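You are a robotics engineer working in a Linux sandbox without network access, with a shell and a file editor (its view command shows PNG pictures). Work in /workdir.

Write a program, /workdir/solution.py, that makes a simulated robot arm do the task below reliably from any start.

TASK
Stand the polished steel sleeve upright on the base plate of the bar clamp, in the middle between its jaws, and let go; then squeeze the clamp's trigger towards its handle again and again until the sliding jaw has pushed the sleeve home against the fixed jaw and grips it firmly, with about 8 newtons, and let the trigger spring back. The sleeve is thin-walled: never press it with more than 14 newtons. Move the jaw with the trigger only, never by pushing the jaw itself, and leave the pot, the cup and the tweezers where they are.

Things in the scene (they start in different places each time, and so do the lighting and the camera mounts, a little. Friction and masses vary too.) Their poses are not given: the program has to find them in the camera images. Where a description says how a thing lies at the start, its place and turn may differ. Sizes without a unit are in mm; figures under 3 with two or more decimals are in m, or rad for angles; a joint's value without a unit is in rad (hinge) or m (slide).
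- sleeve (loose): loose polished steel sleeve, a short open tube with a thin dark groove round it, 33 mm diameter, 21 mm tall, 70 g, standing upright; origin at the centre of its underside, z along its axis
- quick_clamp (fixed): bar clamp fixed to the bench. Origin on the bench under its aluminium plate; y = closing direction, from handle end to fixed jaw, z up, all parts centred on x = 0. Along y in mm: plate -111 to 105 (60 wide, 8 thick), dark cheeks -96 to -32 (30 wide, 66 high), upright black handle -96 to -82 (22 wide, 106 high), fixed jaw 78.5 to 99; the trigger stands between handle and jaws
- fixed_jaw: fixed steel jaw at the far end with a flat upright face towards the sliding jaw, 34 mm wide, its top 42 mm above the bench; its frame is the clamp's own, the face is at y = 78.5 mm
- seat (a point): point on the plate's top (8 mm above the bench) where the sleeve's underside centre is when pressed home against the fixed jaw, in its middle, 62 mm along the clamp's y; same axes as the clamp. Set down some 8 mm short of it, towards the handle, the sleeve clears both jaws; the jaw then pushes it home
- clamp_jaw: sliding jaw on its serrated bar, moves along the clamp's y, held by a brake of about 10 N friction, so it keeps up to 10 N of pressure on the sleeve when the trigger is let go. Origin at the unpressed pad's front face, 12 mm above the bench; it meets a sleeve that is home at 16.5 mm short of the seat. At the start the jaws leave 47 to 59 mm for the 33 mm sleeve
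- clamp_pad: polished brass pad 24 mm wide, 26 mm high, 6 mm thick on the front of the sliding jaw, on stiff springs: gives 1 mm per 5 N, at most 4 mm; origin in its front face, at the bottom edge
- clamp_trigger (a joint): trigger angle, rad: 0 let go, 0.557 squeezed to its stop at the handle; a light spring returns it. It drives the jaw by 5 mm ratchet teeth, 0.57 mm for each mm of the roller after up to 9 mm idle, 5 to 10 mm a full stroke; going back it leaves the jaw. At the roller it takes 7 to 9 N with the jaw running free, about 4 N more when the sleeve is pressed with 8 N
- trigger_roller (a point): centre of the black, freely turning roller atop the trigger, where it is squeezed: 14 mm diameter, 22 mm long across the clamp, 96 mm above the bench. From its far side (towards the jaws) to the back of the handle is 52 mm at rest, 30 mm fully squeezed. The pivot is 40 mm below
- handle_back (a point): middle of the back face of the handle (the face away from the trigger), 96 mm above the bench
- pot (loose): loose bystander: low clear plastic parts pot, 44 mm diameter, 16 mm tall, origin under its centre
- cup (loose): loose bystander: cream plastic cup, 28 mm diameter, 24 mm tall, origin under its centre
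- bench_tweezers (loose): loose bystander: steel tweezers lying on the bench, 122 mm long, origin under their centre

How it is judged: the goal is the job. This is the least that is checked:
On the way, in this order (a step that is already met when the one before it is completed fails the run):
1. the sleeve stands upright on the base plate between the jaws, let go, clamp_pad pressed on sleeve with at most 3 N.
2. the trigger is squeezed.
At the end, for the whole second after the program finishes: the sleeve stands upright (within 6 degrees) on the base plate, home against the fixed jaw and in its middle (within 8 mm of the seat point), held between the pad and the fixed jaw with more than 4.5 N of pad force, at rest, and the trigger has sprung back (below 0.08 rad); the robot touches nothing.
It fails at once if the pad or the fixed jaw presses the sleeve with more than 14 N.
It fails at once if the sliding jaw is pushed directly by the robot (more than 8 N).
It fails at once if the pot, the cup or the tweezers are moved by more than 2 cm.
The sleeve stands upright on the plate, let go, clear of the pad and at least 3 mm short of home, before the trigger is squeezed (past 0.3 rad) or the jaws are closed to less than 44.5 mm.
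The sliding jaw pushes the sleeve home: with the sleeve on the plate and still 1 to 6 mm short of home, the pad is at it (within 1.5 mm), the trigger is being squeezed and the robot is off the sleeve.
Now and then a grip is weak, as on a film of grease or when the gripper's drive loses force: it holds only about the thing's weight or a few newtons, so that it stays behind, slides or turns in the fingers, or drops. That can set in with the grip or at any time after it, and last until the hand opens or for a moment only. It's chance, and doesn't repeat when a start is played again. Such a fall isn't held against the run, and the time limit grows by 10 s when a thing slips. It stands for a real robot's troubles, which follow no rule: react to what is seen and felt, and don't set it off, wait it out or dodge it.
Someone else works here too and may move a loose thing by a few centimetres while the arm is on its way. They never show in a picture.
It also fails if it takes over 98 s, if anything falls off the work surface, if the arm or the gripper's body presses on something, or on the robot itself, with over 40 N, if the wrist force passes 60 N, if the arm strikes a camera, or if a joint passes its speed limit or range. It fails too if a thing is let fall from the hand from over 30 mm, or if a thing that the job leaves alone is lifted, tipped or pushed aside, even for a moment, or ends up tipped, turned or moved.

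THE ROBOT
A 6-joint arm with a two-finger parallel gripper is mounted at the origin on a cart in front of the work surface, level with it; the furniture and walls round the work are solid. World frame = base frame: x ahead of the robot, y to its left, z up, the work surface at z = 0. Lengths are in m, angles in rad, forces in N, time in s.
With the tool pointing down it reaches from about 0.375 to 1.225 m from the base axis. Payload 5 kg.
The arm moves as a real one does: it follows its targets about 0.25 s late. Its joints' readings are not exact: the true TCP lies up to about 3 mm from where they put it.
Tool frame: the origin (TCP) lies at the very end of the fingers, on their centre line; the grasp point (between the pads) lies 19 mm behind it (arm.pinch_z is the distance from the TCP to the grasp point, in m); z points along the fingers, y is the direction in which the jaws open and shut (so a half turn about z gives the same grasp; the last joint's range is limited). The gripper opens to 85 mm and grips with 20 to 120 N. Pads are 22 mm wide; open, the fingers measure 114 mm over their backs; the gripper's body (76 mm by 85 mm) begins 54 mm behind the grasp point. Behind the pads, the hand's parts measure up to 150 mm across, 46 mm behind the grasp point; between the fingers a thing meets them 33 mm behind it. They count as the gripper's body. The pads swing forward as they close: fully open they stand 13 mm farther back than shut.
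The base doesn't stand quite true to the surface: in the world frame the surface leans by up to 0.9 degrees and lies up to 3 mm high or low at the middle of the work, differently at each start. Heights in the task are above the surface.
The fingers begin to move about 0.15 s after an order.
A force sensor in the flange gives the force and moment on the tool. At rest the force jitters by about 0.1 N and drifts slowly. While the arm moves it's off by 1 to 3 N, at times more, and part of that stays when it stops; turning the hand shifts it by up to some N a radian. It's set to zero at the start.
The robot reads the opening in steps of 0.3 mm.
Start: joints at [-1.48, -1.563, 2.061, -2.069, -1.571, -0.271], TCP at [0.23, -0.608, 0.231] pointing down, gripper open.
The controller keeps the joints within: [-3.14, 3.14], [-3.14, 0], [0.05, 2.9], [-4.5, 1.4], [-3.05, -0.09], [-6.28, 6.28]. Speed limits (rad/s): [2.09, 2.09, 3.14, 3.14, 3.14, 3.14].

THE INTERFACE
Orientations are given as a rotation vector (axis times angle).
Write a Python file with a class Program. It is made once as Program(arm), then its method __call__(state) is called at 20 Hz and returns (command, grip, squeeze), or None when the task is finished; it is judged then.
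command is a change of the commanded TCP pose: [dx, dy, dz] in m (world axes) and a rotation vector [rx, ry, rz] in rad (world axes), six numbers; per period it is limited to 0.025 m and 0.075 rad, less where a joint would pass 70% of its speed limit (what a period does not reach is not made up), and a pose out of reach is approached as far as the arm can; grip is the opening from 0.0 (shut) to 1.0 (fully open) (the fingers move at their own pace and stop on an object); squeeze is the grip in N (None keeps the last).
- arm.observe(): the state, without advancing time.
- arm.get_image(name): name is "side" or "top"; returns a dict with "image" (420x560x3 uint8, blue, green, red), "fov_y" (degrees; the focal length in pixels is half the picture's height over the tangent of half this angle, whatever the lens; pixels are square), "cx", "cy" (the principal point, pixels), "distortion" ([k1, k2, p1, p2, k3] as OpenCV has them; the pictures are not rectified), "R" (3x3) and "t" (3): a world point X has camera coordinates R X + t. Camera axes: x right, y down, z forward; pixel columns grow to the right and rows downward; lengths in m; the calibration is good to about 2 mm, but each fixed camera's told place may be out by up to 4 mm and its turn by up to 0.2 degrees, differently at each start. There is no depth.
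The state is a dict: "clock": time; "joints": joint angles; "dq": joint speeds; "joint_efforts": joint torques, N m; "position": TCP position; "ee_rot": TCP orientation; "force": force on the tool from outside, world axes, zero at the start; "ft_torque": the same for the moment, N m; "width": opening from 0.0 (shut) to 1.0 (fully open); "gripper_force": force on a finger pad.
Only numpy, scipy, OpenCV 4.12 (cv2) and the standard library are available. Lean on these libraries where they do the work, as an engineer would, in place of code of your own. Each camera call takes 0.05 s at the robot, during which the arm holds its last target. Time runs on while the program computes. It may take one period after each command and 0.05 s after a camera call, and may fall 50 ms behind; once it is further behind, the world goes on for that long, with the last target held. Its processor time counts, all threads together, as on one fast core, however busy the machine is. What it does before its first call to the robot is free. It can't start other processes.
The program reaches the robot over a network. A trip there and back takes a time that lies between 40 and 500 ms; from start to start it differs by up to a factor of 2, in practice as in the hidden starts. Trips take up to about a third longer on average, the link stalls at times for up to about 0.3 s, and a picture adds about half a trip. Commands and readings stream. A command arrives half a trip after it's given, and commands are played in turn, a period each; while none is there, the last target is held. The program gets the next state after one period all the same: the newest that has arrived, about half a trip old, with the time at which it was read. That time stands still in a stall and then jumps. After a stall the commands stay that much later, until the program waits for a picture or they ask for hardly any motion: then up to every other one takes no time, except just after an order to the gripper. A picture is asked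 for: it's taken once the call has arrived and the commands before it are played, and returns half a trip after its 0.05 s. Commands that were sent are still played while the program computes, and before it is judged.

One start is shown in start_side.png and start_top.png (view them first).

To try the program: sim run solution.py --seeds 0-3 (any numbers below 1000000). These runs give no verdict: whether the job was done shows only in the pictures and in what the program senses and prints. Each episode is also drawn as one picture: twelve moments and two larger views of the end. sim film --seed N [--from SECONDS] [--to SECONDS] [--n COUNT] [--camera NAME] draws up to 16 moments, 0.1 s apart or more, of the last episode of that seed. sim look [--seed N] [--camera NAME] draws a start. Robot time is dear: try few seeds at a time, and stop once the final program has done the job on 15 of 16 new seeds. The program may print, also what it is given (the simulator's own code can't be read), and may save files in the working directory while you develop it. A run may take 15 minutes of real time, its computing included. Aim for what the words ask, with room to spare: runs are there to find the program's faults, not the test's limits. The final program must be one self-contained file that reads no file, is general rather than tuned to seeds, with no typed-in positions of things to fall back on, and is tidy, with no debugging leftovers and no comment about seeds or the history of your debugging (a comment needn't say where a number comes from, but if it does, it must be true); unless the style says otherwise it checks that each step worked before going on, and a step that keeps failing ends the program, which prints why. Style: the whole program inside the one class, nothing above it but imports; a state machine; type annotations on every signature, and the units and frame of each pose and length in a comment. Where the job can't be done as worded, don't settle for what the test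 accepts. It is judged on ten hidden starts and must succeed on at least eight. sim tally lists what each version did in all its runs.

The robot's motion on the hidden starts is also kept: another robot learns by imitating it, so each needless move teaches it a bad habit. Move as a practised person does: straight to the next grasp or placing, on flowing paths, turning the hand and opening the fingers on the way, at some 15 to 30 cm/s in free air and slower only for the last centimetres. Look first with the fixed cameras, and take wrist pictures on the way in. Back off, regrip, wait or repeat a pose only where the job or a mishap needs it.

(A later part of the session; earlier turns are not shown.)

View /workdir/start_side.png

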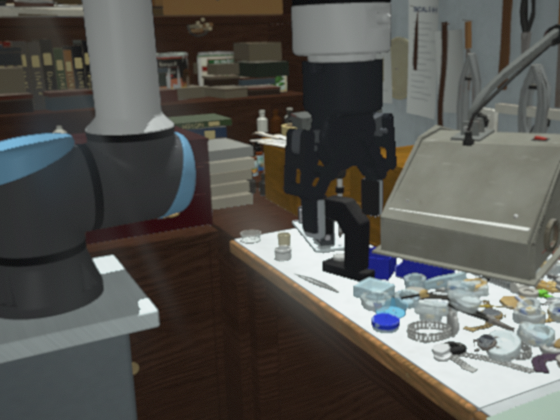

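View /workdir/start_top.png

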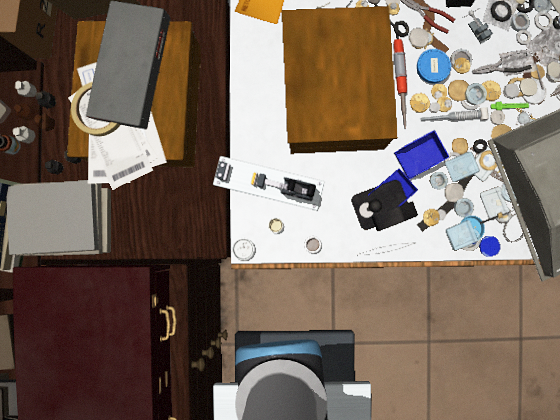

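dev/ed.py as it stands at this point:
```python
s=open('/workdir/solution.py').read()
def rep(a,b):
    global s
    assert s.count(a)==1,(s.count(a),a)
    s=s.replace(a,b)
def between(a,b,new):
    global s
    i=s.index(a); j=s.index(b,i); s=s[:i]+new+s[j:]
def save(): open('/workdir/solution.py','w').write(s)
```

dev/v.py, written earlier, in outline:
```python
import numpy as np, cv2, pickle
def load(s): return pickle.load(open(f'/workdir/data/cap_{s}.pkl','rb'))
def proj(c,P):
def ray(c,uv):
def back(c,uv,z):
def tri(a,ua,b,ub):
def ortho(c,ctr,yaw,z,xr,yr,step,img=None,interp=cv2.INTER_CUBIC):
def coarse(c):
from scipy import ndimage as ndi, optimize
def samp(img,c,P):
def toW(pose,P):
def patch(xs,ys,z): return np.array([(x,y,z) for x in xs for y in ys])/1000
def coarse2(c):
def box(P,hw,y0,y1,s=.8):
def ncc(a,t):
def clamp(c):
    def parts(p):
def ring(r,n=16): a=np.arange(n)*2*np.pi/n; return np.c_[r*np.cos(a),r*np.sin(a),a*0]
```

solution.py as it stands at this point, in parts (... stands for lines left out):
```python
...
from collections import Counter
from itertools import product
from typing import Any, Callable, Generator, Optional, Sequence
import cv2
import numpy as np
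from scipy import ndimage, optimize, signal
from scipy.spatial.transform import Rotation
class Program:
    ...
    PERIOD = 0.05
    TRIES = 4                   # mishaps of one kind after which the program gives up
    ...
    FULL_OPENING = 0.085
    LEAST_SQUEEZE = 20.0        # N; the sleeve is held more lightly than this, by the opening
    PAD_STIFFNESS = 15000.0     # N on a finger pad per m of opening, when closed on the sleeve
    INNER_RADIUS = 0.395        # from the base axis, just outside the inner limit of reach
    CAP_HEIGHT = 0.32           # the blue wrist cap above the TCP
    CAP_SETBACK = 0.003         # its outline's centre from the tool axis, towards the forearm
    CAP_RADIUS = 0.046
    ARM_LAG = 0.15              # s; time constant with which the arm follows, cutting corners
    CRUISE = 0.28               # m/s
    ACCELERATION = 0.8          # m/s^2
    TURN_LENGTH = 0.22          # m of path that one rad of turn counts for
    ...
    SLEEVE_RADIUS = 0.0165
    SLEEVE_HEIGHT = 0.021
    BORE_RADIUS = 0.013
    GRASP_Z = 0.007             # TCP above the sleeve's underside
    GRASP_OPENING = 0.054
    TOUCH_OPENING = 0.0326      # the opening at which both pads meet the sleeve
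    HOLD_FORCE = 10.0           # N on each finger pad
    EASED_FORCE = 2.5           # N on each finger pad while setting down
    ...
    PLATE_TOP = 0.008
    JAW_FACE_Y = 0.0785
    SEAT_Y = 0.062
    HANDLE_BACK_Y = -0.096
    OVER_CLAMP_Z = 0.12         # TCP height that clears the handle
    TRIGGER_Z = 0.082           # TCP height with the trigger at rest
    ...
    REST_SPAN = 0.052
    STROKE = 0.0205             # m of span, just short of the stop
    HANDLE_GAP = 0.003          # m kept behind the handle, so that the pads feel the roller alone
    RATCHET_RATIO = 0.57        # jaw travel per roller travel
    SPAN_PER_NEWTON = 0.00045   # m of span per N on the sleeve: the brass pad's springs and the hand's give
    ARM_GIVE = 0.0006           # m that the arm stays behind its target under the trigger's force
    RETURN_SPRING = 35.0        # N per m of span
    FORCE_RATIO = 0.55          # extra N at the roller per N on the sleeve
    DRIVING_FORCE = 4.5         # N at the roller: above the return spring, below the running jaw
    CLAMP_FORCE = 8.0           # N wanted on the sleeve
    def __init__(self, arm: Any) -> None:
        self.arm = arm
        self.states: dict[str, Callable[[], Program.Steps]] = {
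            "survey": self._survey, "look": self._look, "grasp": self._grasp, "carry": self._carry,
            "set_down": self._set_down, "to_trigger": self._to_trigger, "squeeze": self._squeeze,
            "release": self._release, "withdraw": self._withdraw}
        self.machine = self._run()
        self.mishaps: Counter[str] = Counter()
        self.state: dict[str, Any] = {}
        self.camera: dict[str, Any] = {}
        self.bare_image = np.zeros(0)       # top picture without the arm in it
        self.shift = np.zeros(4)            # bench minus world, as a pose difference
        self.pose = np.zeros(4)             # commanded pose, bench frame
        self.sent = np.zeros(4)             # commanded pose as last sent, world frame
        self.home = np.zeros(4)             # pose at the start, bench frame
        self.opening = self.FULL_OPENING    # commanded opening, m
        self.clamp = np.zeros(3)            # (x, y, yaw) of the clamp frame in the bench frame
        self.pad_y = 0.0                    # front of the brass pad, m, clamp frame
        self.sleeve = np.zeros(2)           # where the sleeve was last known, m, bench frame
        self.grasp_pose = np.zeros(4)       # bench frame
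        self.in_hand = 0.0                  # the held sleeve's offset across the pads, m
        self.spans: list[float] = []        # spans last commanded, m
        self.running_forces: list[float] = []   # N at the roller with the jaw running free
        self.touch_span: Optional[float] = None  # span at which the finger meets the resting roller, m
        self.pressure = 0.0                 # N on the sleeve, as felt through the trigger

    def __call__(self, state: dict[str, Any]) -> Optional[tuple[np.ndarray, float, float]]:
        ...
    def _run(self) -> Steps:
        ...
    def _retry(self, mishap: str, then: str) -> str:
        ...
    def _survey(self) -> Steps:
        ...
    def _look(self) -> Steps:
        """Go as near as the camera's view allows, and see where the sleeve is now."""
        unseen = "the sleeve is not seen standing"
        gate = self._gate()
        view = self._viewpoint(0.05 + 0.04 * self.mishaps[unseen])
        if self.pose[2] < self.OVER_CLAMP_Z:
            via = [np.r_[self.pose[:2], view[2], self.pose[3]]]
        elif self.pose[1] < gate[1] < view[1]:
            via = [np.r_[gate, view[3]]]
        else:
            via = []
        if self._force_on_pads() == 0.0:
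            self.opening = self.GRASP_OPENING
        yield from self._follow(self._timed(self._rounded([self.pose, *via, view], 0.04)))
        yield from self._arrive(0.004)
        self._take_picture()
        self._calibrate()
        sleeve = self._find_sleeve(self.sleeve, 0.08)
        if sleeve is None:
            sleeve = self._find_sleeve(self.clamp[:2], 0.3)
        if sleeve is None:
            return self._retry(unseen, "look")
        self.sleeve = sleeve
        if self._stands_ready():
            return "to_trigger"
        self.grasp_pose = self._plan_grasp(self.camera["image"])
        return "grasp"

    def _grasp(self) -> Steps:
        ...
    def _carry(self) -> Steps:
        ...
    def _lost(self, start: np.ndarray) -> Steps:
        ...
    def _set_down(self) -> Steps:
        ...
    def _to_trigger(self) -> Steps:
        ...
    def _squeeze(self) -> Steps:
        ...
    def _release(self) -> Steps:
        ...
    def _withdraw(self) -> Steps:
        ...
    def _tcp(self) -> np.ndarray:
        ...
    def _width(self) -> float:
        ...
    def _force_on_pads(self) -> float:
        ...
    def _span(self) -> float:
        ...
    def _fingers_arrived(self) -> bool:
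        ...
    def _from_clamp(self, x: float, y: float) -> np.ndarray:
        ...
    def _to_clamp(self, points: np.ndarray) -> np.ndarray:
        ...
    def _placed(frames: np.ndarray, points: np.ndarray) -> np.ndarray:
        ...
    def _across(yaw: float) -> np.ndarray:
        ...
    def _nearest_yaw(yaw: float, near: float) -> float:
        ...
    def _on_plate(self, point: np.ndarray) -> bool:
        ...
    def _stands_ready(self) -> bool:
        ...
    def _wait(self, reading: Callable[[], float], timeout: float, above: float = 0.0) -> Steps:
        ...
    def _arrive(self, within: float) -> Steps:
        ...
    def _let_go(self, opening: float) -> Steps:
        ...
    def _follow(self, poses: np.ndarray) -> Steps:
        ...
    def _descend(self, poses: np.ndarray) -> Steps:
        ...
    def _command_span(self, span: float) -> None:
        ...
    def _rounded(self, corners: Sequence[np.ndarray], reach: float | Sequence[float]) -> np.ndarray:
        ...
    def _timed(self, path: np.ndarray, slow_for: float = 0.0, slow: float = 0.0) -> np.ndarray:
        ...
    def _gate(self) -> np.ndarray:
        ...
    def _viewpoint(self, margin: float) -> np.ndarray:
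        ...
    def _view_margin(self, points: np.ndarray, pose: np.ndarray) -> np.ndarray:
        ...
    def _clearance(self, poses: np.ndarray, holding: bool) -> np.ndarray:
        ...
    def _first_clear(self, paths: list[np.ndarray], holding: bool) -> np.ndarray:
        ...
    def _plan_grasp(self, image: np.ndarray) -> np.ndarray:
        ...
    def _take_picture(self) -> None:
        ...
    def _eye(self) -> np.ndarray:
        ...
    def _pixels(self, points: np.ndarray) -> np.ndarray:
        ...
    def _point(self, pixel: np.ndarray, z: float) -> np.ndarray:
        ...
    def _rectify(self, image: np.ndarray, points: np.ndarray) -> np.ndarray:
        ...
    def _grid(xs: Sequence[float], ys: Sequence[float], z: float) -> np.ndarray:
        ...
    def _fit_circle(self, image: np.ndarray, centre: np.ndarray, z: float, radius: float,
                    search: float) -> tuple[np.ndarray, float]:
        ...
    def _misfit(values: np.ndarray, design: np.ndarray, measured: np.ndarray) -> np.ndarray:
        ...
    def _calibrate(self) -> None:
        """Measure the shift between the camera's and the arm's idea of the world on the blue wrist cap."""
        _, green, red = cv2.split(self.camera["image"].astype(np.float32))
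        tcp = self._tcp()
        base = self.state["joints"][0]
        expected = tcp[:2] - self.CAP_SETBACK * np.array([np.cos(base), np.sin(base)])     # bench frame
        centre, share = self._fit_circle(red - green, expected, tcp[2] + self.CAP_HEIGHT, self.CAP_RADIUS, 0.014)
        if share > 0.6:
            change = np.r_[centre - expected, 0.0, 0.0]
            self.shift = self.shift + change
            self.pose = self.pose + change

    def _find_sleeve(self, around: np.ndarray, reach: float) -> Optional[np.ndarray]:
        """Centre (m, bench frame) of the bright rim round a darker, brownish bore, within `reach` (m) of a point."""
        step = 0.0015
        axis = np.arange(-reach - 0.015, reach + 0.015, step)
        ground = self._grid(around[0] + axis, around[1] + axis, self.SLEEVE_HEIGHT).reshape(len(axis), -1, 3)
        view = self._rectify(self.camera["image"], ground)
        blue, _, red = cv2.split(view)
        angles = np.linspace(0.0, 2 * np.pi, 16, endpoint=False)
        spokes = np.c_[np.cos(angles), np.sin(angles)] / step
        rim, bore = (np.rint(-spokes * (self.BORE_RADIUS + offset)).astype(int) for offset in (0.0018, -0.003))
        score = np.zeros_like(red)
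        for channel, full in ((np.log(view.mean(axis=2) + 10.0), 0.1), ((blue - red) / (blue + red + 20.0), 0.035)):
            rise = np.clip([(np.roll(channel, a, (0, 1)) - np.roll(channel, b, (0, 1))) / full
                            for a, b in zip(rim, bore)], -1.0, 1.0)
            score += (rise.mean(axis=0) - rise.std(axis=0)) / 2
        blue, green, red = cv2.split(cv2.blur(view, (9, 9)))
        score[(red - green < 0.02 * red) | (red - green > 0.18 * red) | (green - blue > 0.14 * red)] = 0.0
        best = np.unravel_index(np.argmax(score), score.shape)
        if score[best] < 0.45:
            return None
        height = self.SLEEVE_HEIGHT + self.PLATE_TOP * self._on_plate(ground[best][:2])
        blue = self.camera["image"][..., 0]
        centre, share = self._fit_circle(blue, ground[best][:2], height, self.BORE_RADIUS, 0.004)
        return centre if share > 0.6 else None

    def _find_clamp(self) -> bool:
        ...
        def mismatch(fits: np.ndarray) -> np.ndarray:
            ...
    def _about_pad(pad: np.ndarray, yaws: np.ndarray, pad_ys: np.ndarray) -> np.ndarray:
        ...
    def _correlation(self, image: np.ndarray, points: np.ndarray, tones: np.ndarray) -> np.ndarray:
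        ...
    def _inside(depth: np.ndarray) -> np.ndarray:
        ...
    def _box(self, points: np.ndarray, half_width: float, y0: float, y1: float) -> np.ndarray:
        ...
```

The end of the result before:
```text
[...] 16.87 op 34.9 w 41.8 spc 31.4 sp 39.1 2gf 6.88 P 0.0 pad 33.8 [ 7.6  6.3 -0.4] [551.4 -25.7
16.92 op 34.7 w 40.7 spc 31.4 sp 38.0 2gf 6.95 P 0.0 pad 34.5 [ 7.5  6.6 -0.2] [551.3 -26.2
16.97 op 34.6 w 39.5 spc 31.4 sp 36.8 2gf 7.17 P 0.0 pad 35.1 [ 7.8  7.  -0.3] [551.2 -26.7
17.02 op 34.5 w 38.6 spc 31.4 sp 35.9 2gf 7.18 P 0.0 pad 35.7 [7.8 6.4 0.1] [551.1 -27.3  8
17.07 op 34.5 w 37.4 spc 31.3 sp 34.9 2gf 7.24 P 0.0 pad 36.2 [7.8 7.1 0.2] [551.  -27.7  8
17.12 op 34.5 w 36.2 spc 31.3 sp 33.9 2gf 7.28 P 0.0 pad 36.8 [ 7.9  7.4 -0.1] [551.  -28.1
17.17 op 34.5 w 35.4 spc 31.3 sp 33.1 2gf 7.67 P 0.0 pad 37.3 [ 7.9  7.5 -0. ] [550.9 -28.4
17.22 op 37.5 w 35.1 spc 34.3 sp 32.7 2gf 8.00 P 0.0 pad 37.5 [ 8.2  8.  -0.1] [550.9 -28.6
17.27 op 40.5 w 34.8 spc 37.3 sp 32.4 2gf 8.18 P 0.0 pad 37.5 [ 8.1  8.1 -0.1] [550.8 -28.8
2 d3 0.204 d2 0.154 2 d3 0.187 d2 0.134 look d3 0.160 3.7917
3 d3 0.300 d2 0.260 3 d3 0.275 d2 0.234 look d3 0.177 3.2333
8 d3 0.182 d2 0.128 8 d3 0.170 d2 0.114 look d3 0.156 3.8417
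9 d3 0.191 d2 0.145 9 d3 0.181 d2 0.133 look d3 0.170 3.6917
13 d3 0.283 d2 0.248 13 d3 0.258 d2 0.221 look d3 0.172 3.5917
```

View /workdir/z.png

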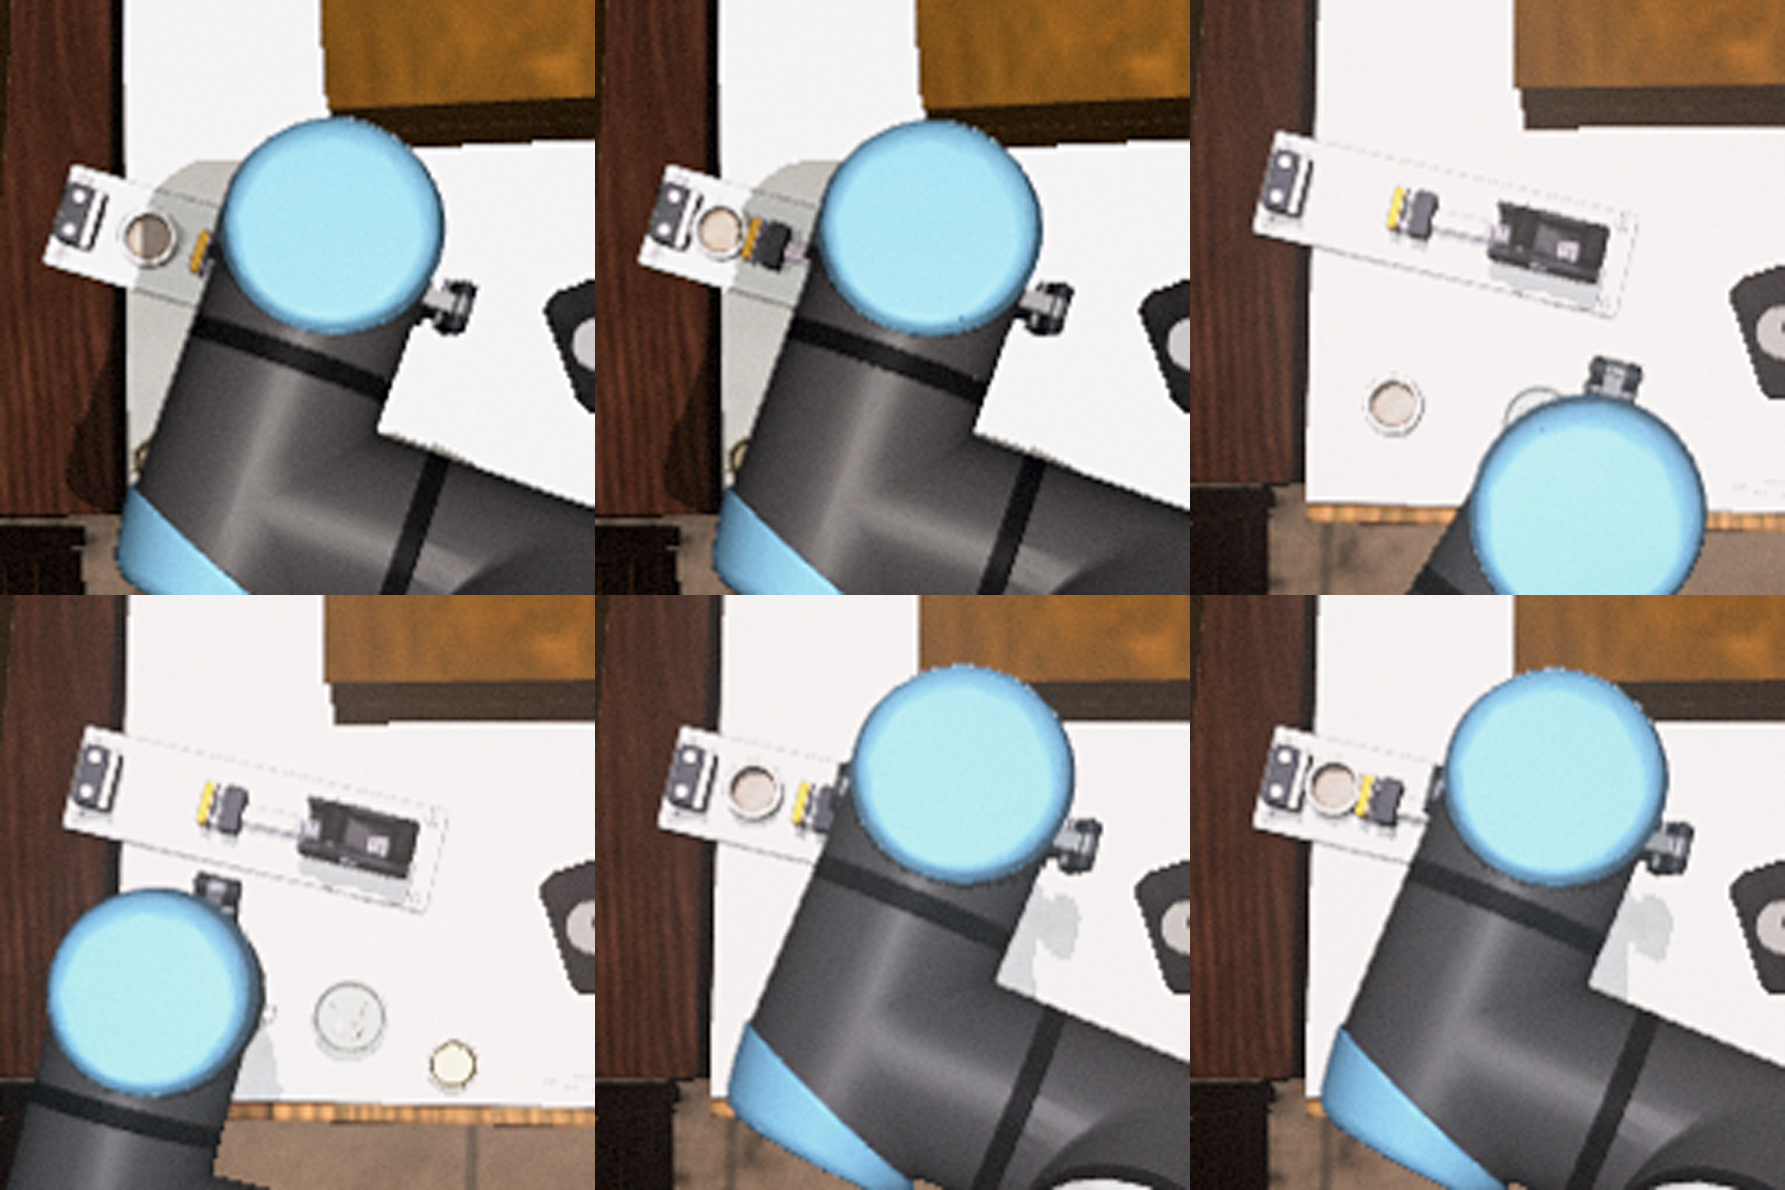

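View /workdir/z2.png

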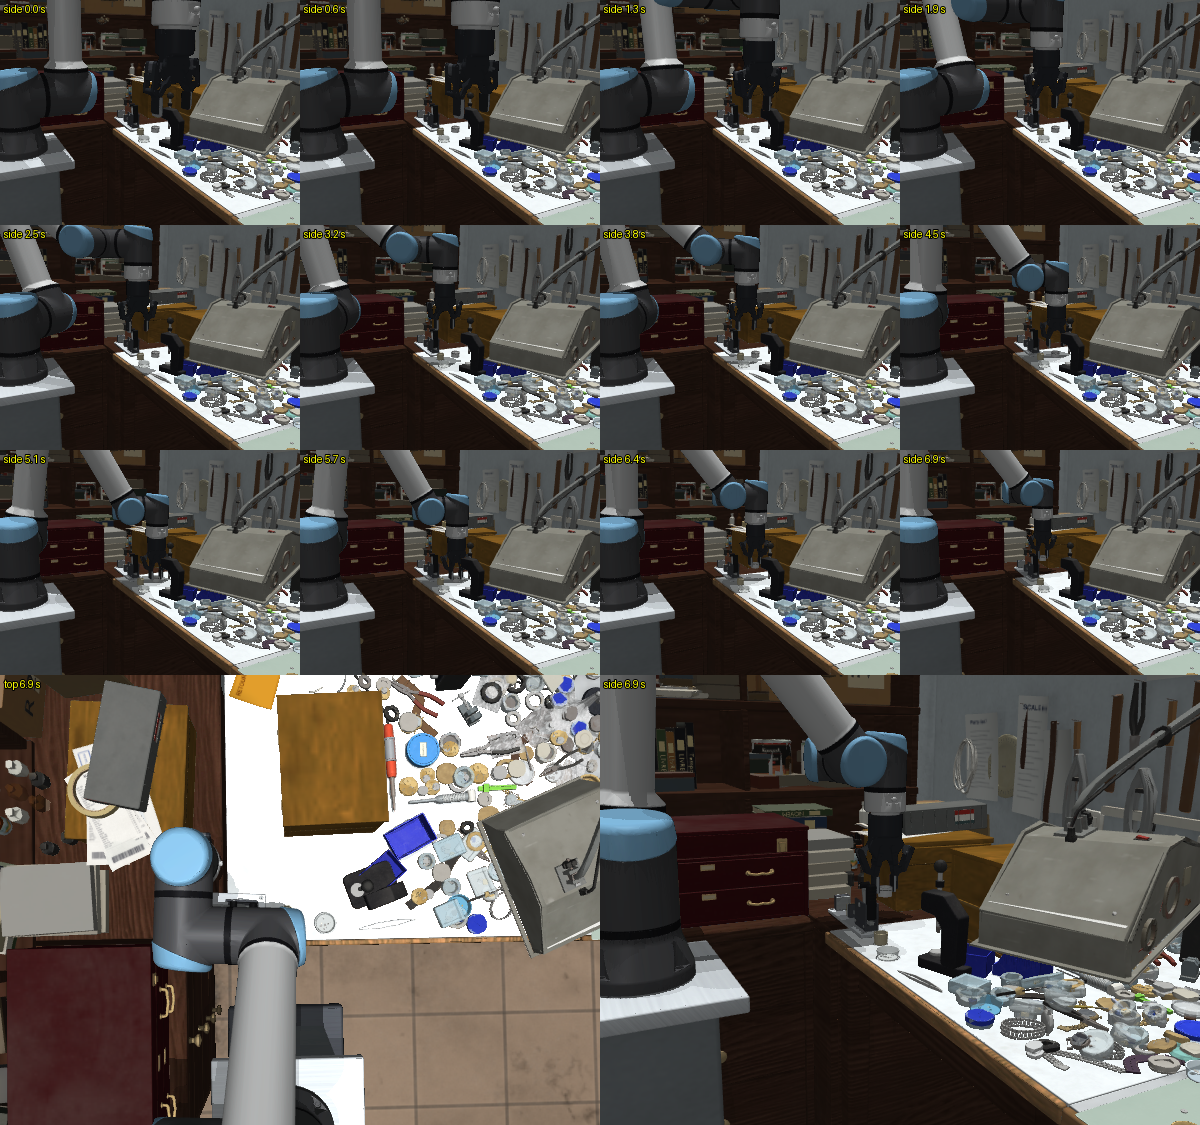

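```bash
cd /workdir/dev; python3 - <<'E'
from ed import *
between("        score = np.zeros_like(red)\n","        height = self.SLEEVE_HEIGHT",'''        score = np.ones_like(red)
        for channel, full in ((np.log(view[..., 0] + 10.0), 0.1), ((blue - red) / (blue + red + 20.0), 0.03)):
            rise = [np.roll(channel, a, (0, 1)) - np.roll(channel, b, (0, 1)) for a, b in zip(rim, bore)]
            score *= np.clip(np.array(rise) / full, 0.0, 1.0).mean(axis=0)
        blue, green, red = cv2.split(cv2.blur(view, (9, 9)))
        score[(red - green < 0.02 * red) | (red - green > 0.18 * red) | (green - blue > 0.14 * red)] = 0.0
        best = np.unravel_index(np.argmax(cv2.blur(score, (2, 2))), score.shape)
        self.dbg = (score, best)
        if score[best] < 0.0:
            return None
''')
save()
E
cat > ev.py <<'E'
import sys,glob; sys.path.insert(0,'/workdir')
from v import *
import solution
np.set_printoptions(suppress=True,linewidth=200,precision=2)
class Arm:
    def get_image(s,n): return dict(s.c)
    def observe(s): return s.st
a=Arm(); P=solution.Program(a); a.st={}
items=[]
for s in range(24):
    a.c=load(s)['top']; P._take_picture(); P._find_clamp(); items.append((f'cap{s}',P.camera,P.clamp.copy()))
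for f in sorted(glob.glob('../data/log_*.pkl')):
    log,pics=pickle.load(open(f,'rb'))
    items+=[(f[12:-4]+p[0],p[1],pics[-1][5]) for p in pics if p[0] in('look','to_trigger','withdraw')]
R=[]
for n,c,cl in items:
    P.camera=c; P.clamp=cl; p=P._find_sleeve(cl[:2],.3); sc,b=P.dbg; s1=sc[b]; sc=sc.copy(); sc[max(b[0]-8,0):b[0]+8,max(b[1]-8,0):b[1]+8]=0
    b2=np.array(np.unravel_index(sc.argmax(),sc.shape))*.0015-.315+cl[:2]
    R.append((s1,sc.max(),n,None if p is None else P._to_clamp(p)*1e3,b2))
for r in sorted(R,key=lambda r:r[0])[:10]: print(*r)
print()
for r in sorted(R,key=lambda r:-r[1])[:8]: print(*r)
print([r[2] for r in R if r[3] is None])
for f in sorted(glob.glob('../data/log_*.pkl')):
    log,pics=pickle.load(open(f,'rb'))
    for nm in ('rg','rb','rb/'):
      o=[]
      for p in pics[1:4]:
        P.camera=p[1]; st=p[2]; b,g,r=cv2.split(p[1]['image'].astype('f4')); q=st['joints'][0]; e=st['position'][:2]-.003*np.array([np.cos(q),np.sin(q)])
        c,sh=P._fit_circle({'rg':r-g,'rb':r-b,'rb/':(r-b)/(r+b+150)}[nm],e,st['position'][2]+.32,.046,.014); o+=[np.r_[(c-e)*1e3,sh]]
      print(f[12:-4],nm,*o)
E
python3 ev.py
```

```text
0.6349181 0.620126 cap5 [ -84.1  -184.01] [ 0.51 -0.17]
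0.75424993 0.44489384 6withdraw [ 1.89 61.84] [ 0.87 -0.23]
0.7775154 0.5093006 6to_trigger [ 1.84 52.96] [ 0.47 -0.27]
0.78590035 0.4324266 6look [-108.56    0.35] [ 0.47 -0.27]
0.78954023 0.42484304 7look [  67.26 -141.73] [ 0.37 -0.06]
0.790106 0.51255727 cap7 [  67.32 -141.72] [0.19 0.1 ]
0.8060144 0.57900083 cap15 [-133.61   68.33] [ 0.83 -0.29]
0.807328 0.69565445 8to_trigger [-0.52 49.99] [ 0.51 -0.17]
0.8107424 0.49890578 cap6 [-108.56    0.36] [ 0.47 -0.27]
0.81760085 0.5959774 12withdraw [ 0.51 63.09] [ 0.55 -0.21]

0.9215166 0.816531 cap3 [-81.01 -55.72] [0.41 0.02]
1.0 0.8137697 cap21 [  56.78 -152.61] [0.57 0.08]
1.0 0.8135198 3look [-99.05 -38.3 ] [0.41 0.02]
1.0 0.8099925 cap8 [-84.58 -80.22] [ 0.51 -0.17]
1.0 0.77618873 8look [-78.62 -65.63] [ 0.51 -0.17]
1.0 0.74929875 1look [-116.75   33.25] [ 0.47 -0.26]
1.0 0.74438816 5look [ -84.18 -184.12] [ 0.51 -0.17]
0.99681526 0.7385946 8withdraw [-0.53 62.02] [ 0.51 -0.17]
[]
0 rg [1.95 0.94 0.98] [2.84 1.34 0.98] [3.42 1.16 0.98]
0 rb [1.97 0.88 0.98] [2.84 1.35 0.98] [3.45 1.13 0.98]
0 rb/ [1.96 0.85 0.98] [2.85 1.3  0.98] [3.41 1.06 0.98]
1 rg [-4.24 -7.22  1.  ] [-2.15  4.76  0.92] [-2.57  4.92  0.96]
1 rb [-4.21 -7.2   1.  ] [-2.12  4.69  0.9 ] [-2.55  4.96  0.98]
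1 rb/ [-4.39 -7.2   1.  ] [-2.03  4.77  0.92] [-2.64  5.03  0.98]
11 rg [-5.15 -0.69  0.98] [-5.   -0.06  1.  ] [-4.45  0.21  1.  ]
11 rb [-5.15 -0.68  0.98] [-4.92 -0.1   1.  ] [-4.39  0.26  1.  ]
11 rb/ [-5.17 -0.67  0.98] [-4.99  0.01  0.98] [-4.49  0.23  1.  ]
12 rg [-1.55  2.36  0.92] [-0.52  3.13  0.94] [0.05 2.79 0.94]
12 rb [-1.46  2.35  0.94] [-0.5   3.25  0.96] [0.13 2.85 1.  ]
12 rb/ [-1.36  2.31  0.98] [-0.52  3.34  0.94] [0.3  3.   0.98]
13 rg [0.68 1.17 0.98] [1.24 1.43 0.88] [1.05 1.48 0.96]
13 rb [0.62 1.11 1.  ] [1.35 1.39 0.98] [1.07 1.64 0.98]
13 rb/ [0.37 1.16 1.  ] [1.31 1.52 0.98] [1.   1.83 0.98]
14 rg [-2.33  4.1   0.81] [-1.5   5.15  0.98] [-1.98  5.24  0.96]
14 rb [-2.23  4.18  0.85] [-1.46  5.2   0.98] [-2.03  5.26  0.96]
14 rb/ [-2.23  4.09  0.85] [-1.48  5.32  0.98] [-2.06  5.63  0.94]
2 rg [1.98 0.63 0.96] [3.03 1.72 0.94] [3.51 1.77 1.  ]
2 rb [1.91 0.68 0.98] [3.03 1.52 0.96] [3.64 1.78 1.  ]
2 rb/ [1.94 0.64 1.  ] [3.08 1.49 1.  ] [3.67 1.75 1.  ]
3 rg [-0.4  -2.52  1.  ] [ 0.04 -1.94  0.94] [ 1.   -1.44  0.92]
3 rb [-0.34 -2.57  0.98] [ 0.01 -1.91  0.94] [ 1.02 -1.48  0.9 ]
3 rb/ [-0.38 -2.51  1.  ] [-0.03 -1.94  0.92] [ 0.97 -1.49  0.92]
4 rg [-4.16  2.4   0.98] [-3.96  2.29  0.98] [-3.4   2.35  0.98]
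4 rb [-4.19  2.43  0.92] [-3.97  2.17  1.  ] [-3.4   2.2   0.98]
4 rb/ [-4.12  2.48  0.92] [-3.85  2.32  0.98] [-3.34  2.25  0.96]
5 rg [-1.85 -0.06  0.9 ] [-0.97  1.02  0.92] [-0.37  1.02  0.96]
5 rb [-1.84 -0.04  0.88] [-0.97  1.02  0.94] [-0.28  0.98  0.96]
5 rb/ [-0.95  0.53  0.88] [-0.71  1.24  1.  ] [-0.2   0.98  0.96]
6 rg [-0.6  -1.2   0.83] [-0.3   1.72  0.83] [1.06 0.24 0.96]
6 rb [-0.47 -1.18  0.88] [-0.33  1.18  0.81] [1.02 0.09 0.98]
6 rb/ [-0.41 -1.12  0.98] [0.29 0.1  0.92] [1.04 0.02 1.  ]
7 rg [-1.08  0.18  0.9 ] [0.77 1.06 1.  ]
7 rb [-0.99  0.27  0.96] [0.77 1.05 0.96]
7 rb/ [-0.78  0.41  0.98] [0.71 1.07 1.  ]
8 rg [-1.63 -0.79  0.83] [-0.72 -0.13  0.98] [ 0.22 -0.25  0.96]
8 rb [-1.44 -0.73  0.9 ] [-0.68 -0.19  1.  ] [ 0.33 -0.29  0.98]
8 rb/ [-1.18 -0.62  0.98] [-0.56 -0.14  1.  ] [ 0.38 -0.29  1.  ]
9 rg [4.37 2.31 0.96] [5.38 2.88 0.98] [5.76 2.41 0.96]
9 rb [4.37 2.32 0.98] [5.4 2.9 1. ] [5.84 2.41 1.  ]
9 rb/ [4.29 2.28 1.  ] [5.35 2.98 0.98] [5.81 2.42 1.  ]
```

```bash
cd /workdir/dev; python3 - <<'E'
from ed import *
between("        blue, green, red = cv2.split(cv2.blur(view, (9, 9)))","        best = np.unravel",'''        score[np.mean([np.roll(blue, a, (0, 1)) > 75.0 for a in rim], axis=0) < 0.8] = 0.0      # no bright rim
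        blue, green, red = cv2.split(cv2.blur(view, (9, 9)))
        brown = (red - green > np.maximum(0.02 * red, 0.6 * (green - blue))) & (red - blue < 0.28 * red)
        score[~brown | (green - blue < -0.01 * red)] = 0.0
''')
rep('''        _, green, red = cv2.split(self.camera["image"].astype(np.float32))
''','''        blue, _, red = cv2.split(self.camera["image"].astype(np.float32))
''')
rep("self._fit_circle(red - green, expected, tcp[2] + self.CAP_HEIGHT, self.CAP_RADIUS, 0.014)","self._fit_circle((red - blue) / (red + blue + 150.0), expected,\n                                         tcp[2] + self.CAP_HEIGHT, self.CAP_RADIUS, 0.014)")
save()
E
sed -i '/^for f in sorted(glob.glob/{x;s/^/x/;/xx/{x;Q};x}' ev.py; cat >> ev.py <<'E'
ims=[]
for r in sorted(R,key=lambda r:r[0])[:6]:
    n,c,cl=[i for i in items if i[0]==r[2]][0]; P.clamp=cl; ims.append(ortho(c,P._from_clamp(*r[3]/1e3),0,.021,(-.03,.03),(-.03,.03),.00025))
for r in sorted(R,key=lambda r:-r[1])[:6]:
    n,c,cl=[i for i in items if i[0]==r[2]][0]; ims.append(ortho(c,r[4],0,.021,(-.03,.03),(-.03,.03),.00025))
cv2.imwrite('../z.png',np.vstack([np.hstack(ims[:6]),np.hstack(ims[6:])]))
E
python3 ev.py
```

View /workdir/z.png

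```text
0.6349181 0.329829 cap5 [ -84.1  -184.01] [0.55 0.07]
0.75424993 0.38731837 6withdraw [ 1.89 61.84] [ 0.87 -0.23]
0.7775154 0.38027975 6to_trigger [ 1.84 52.96] [ 0.87 -0.23]
0.78590035 0.3676667 6look [-108.56    0.35] [0.39 0.03]
0.78954023 0.3513448 7look [  67.26 -141.73] [ 0.4  -0.13]
0.790106 0.35916567 cap7 [  67.32 -141.72] [0.47 0.17]
0.8060144 0.57900083 cap15 [-133.61   68.33] [ 0.83 -0.29]
0.807328 0.39365292 8to_trigger [-0.52 49.99] [ 0.58 -0.1 ]
0.8107424 0.41136461 cap6 [-108.56    0.36] [ 0.47 -0.15]
0.81760085 0.38292316 12withdraw [ 0.51 63.09] [ 0.73 -0.3 ]

1.0 0.6532419 cap16 [-118.64   18.63] [ 0.73 -0.31]
0.8060144 0.57900083 cap15 [-133.61   68.33] [ 0.83 -0.29]
1.0 0.56276137 cap10 [-125.71    5.96] [ 0.73 -0.3 ]
0.98312753 0.56143045 5to_trigger [ 0.19 48.37] [0.55 0.07]
1.0 0.53583086 2to_trigger [ 0.02 50.65] [0.56 0.06]
1.0 0.51019347 cap8 [-84.58 -80.22] [ 0.55 -0.04]
0.94775236 0.47144407 cap22 [-96.57  17.76] [ 0.86 -0.23]
1.0 0.46847063 cap20 [-112.91   88.8 ] [ 0.73 -0.3 ]
[]
```

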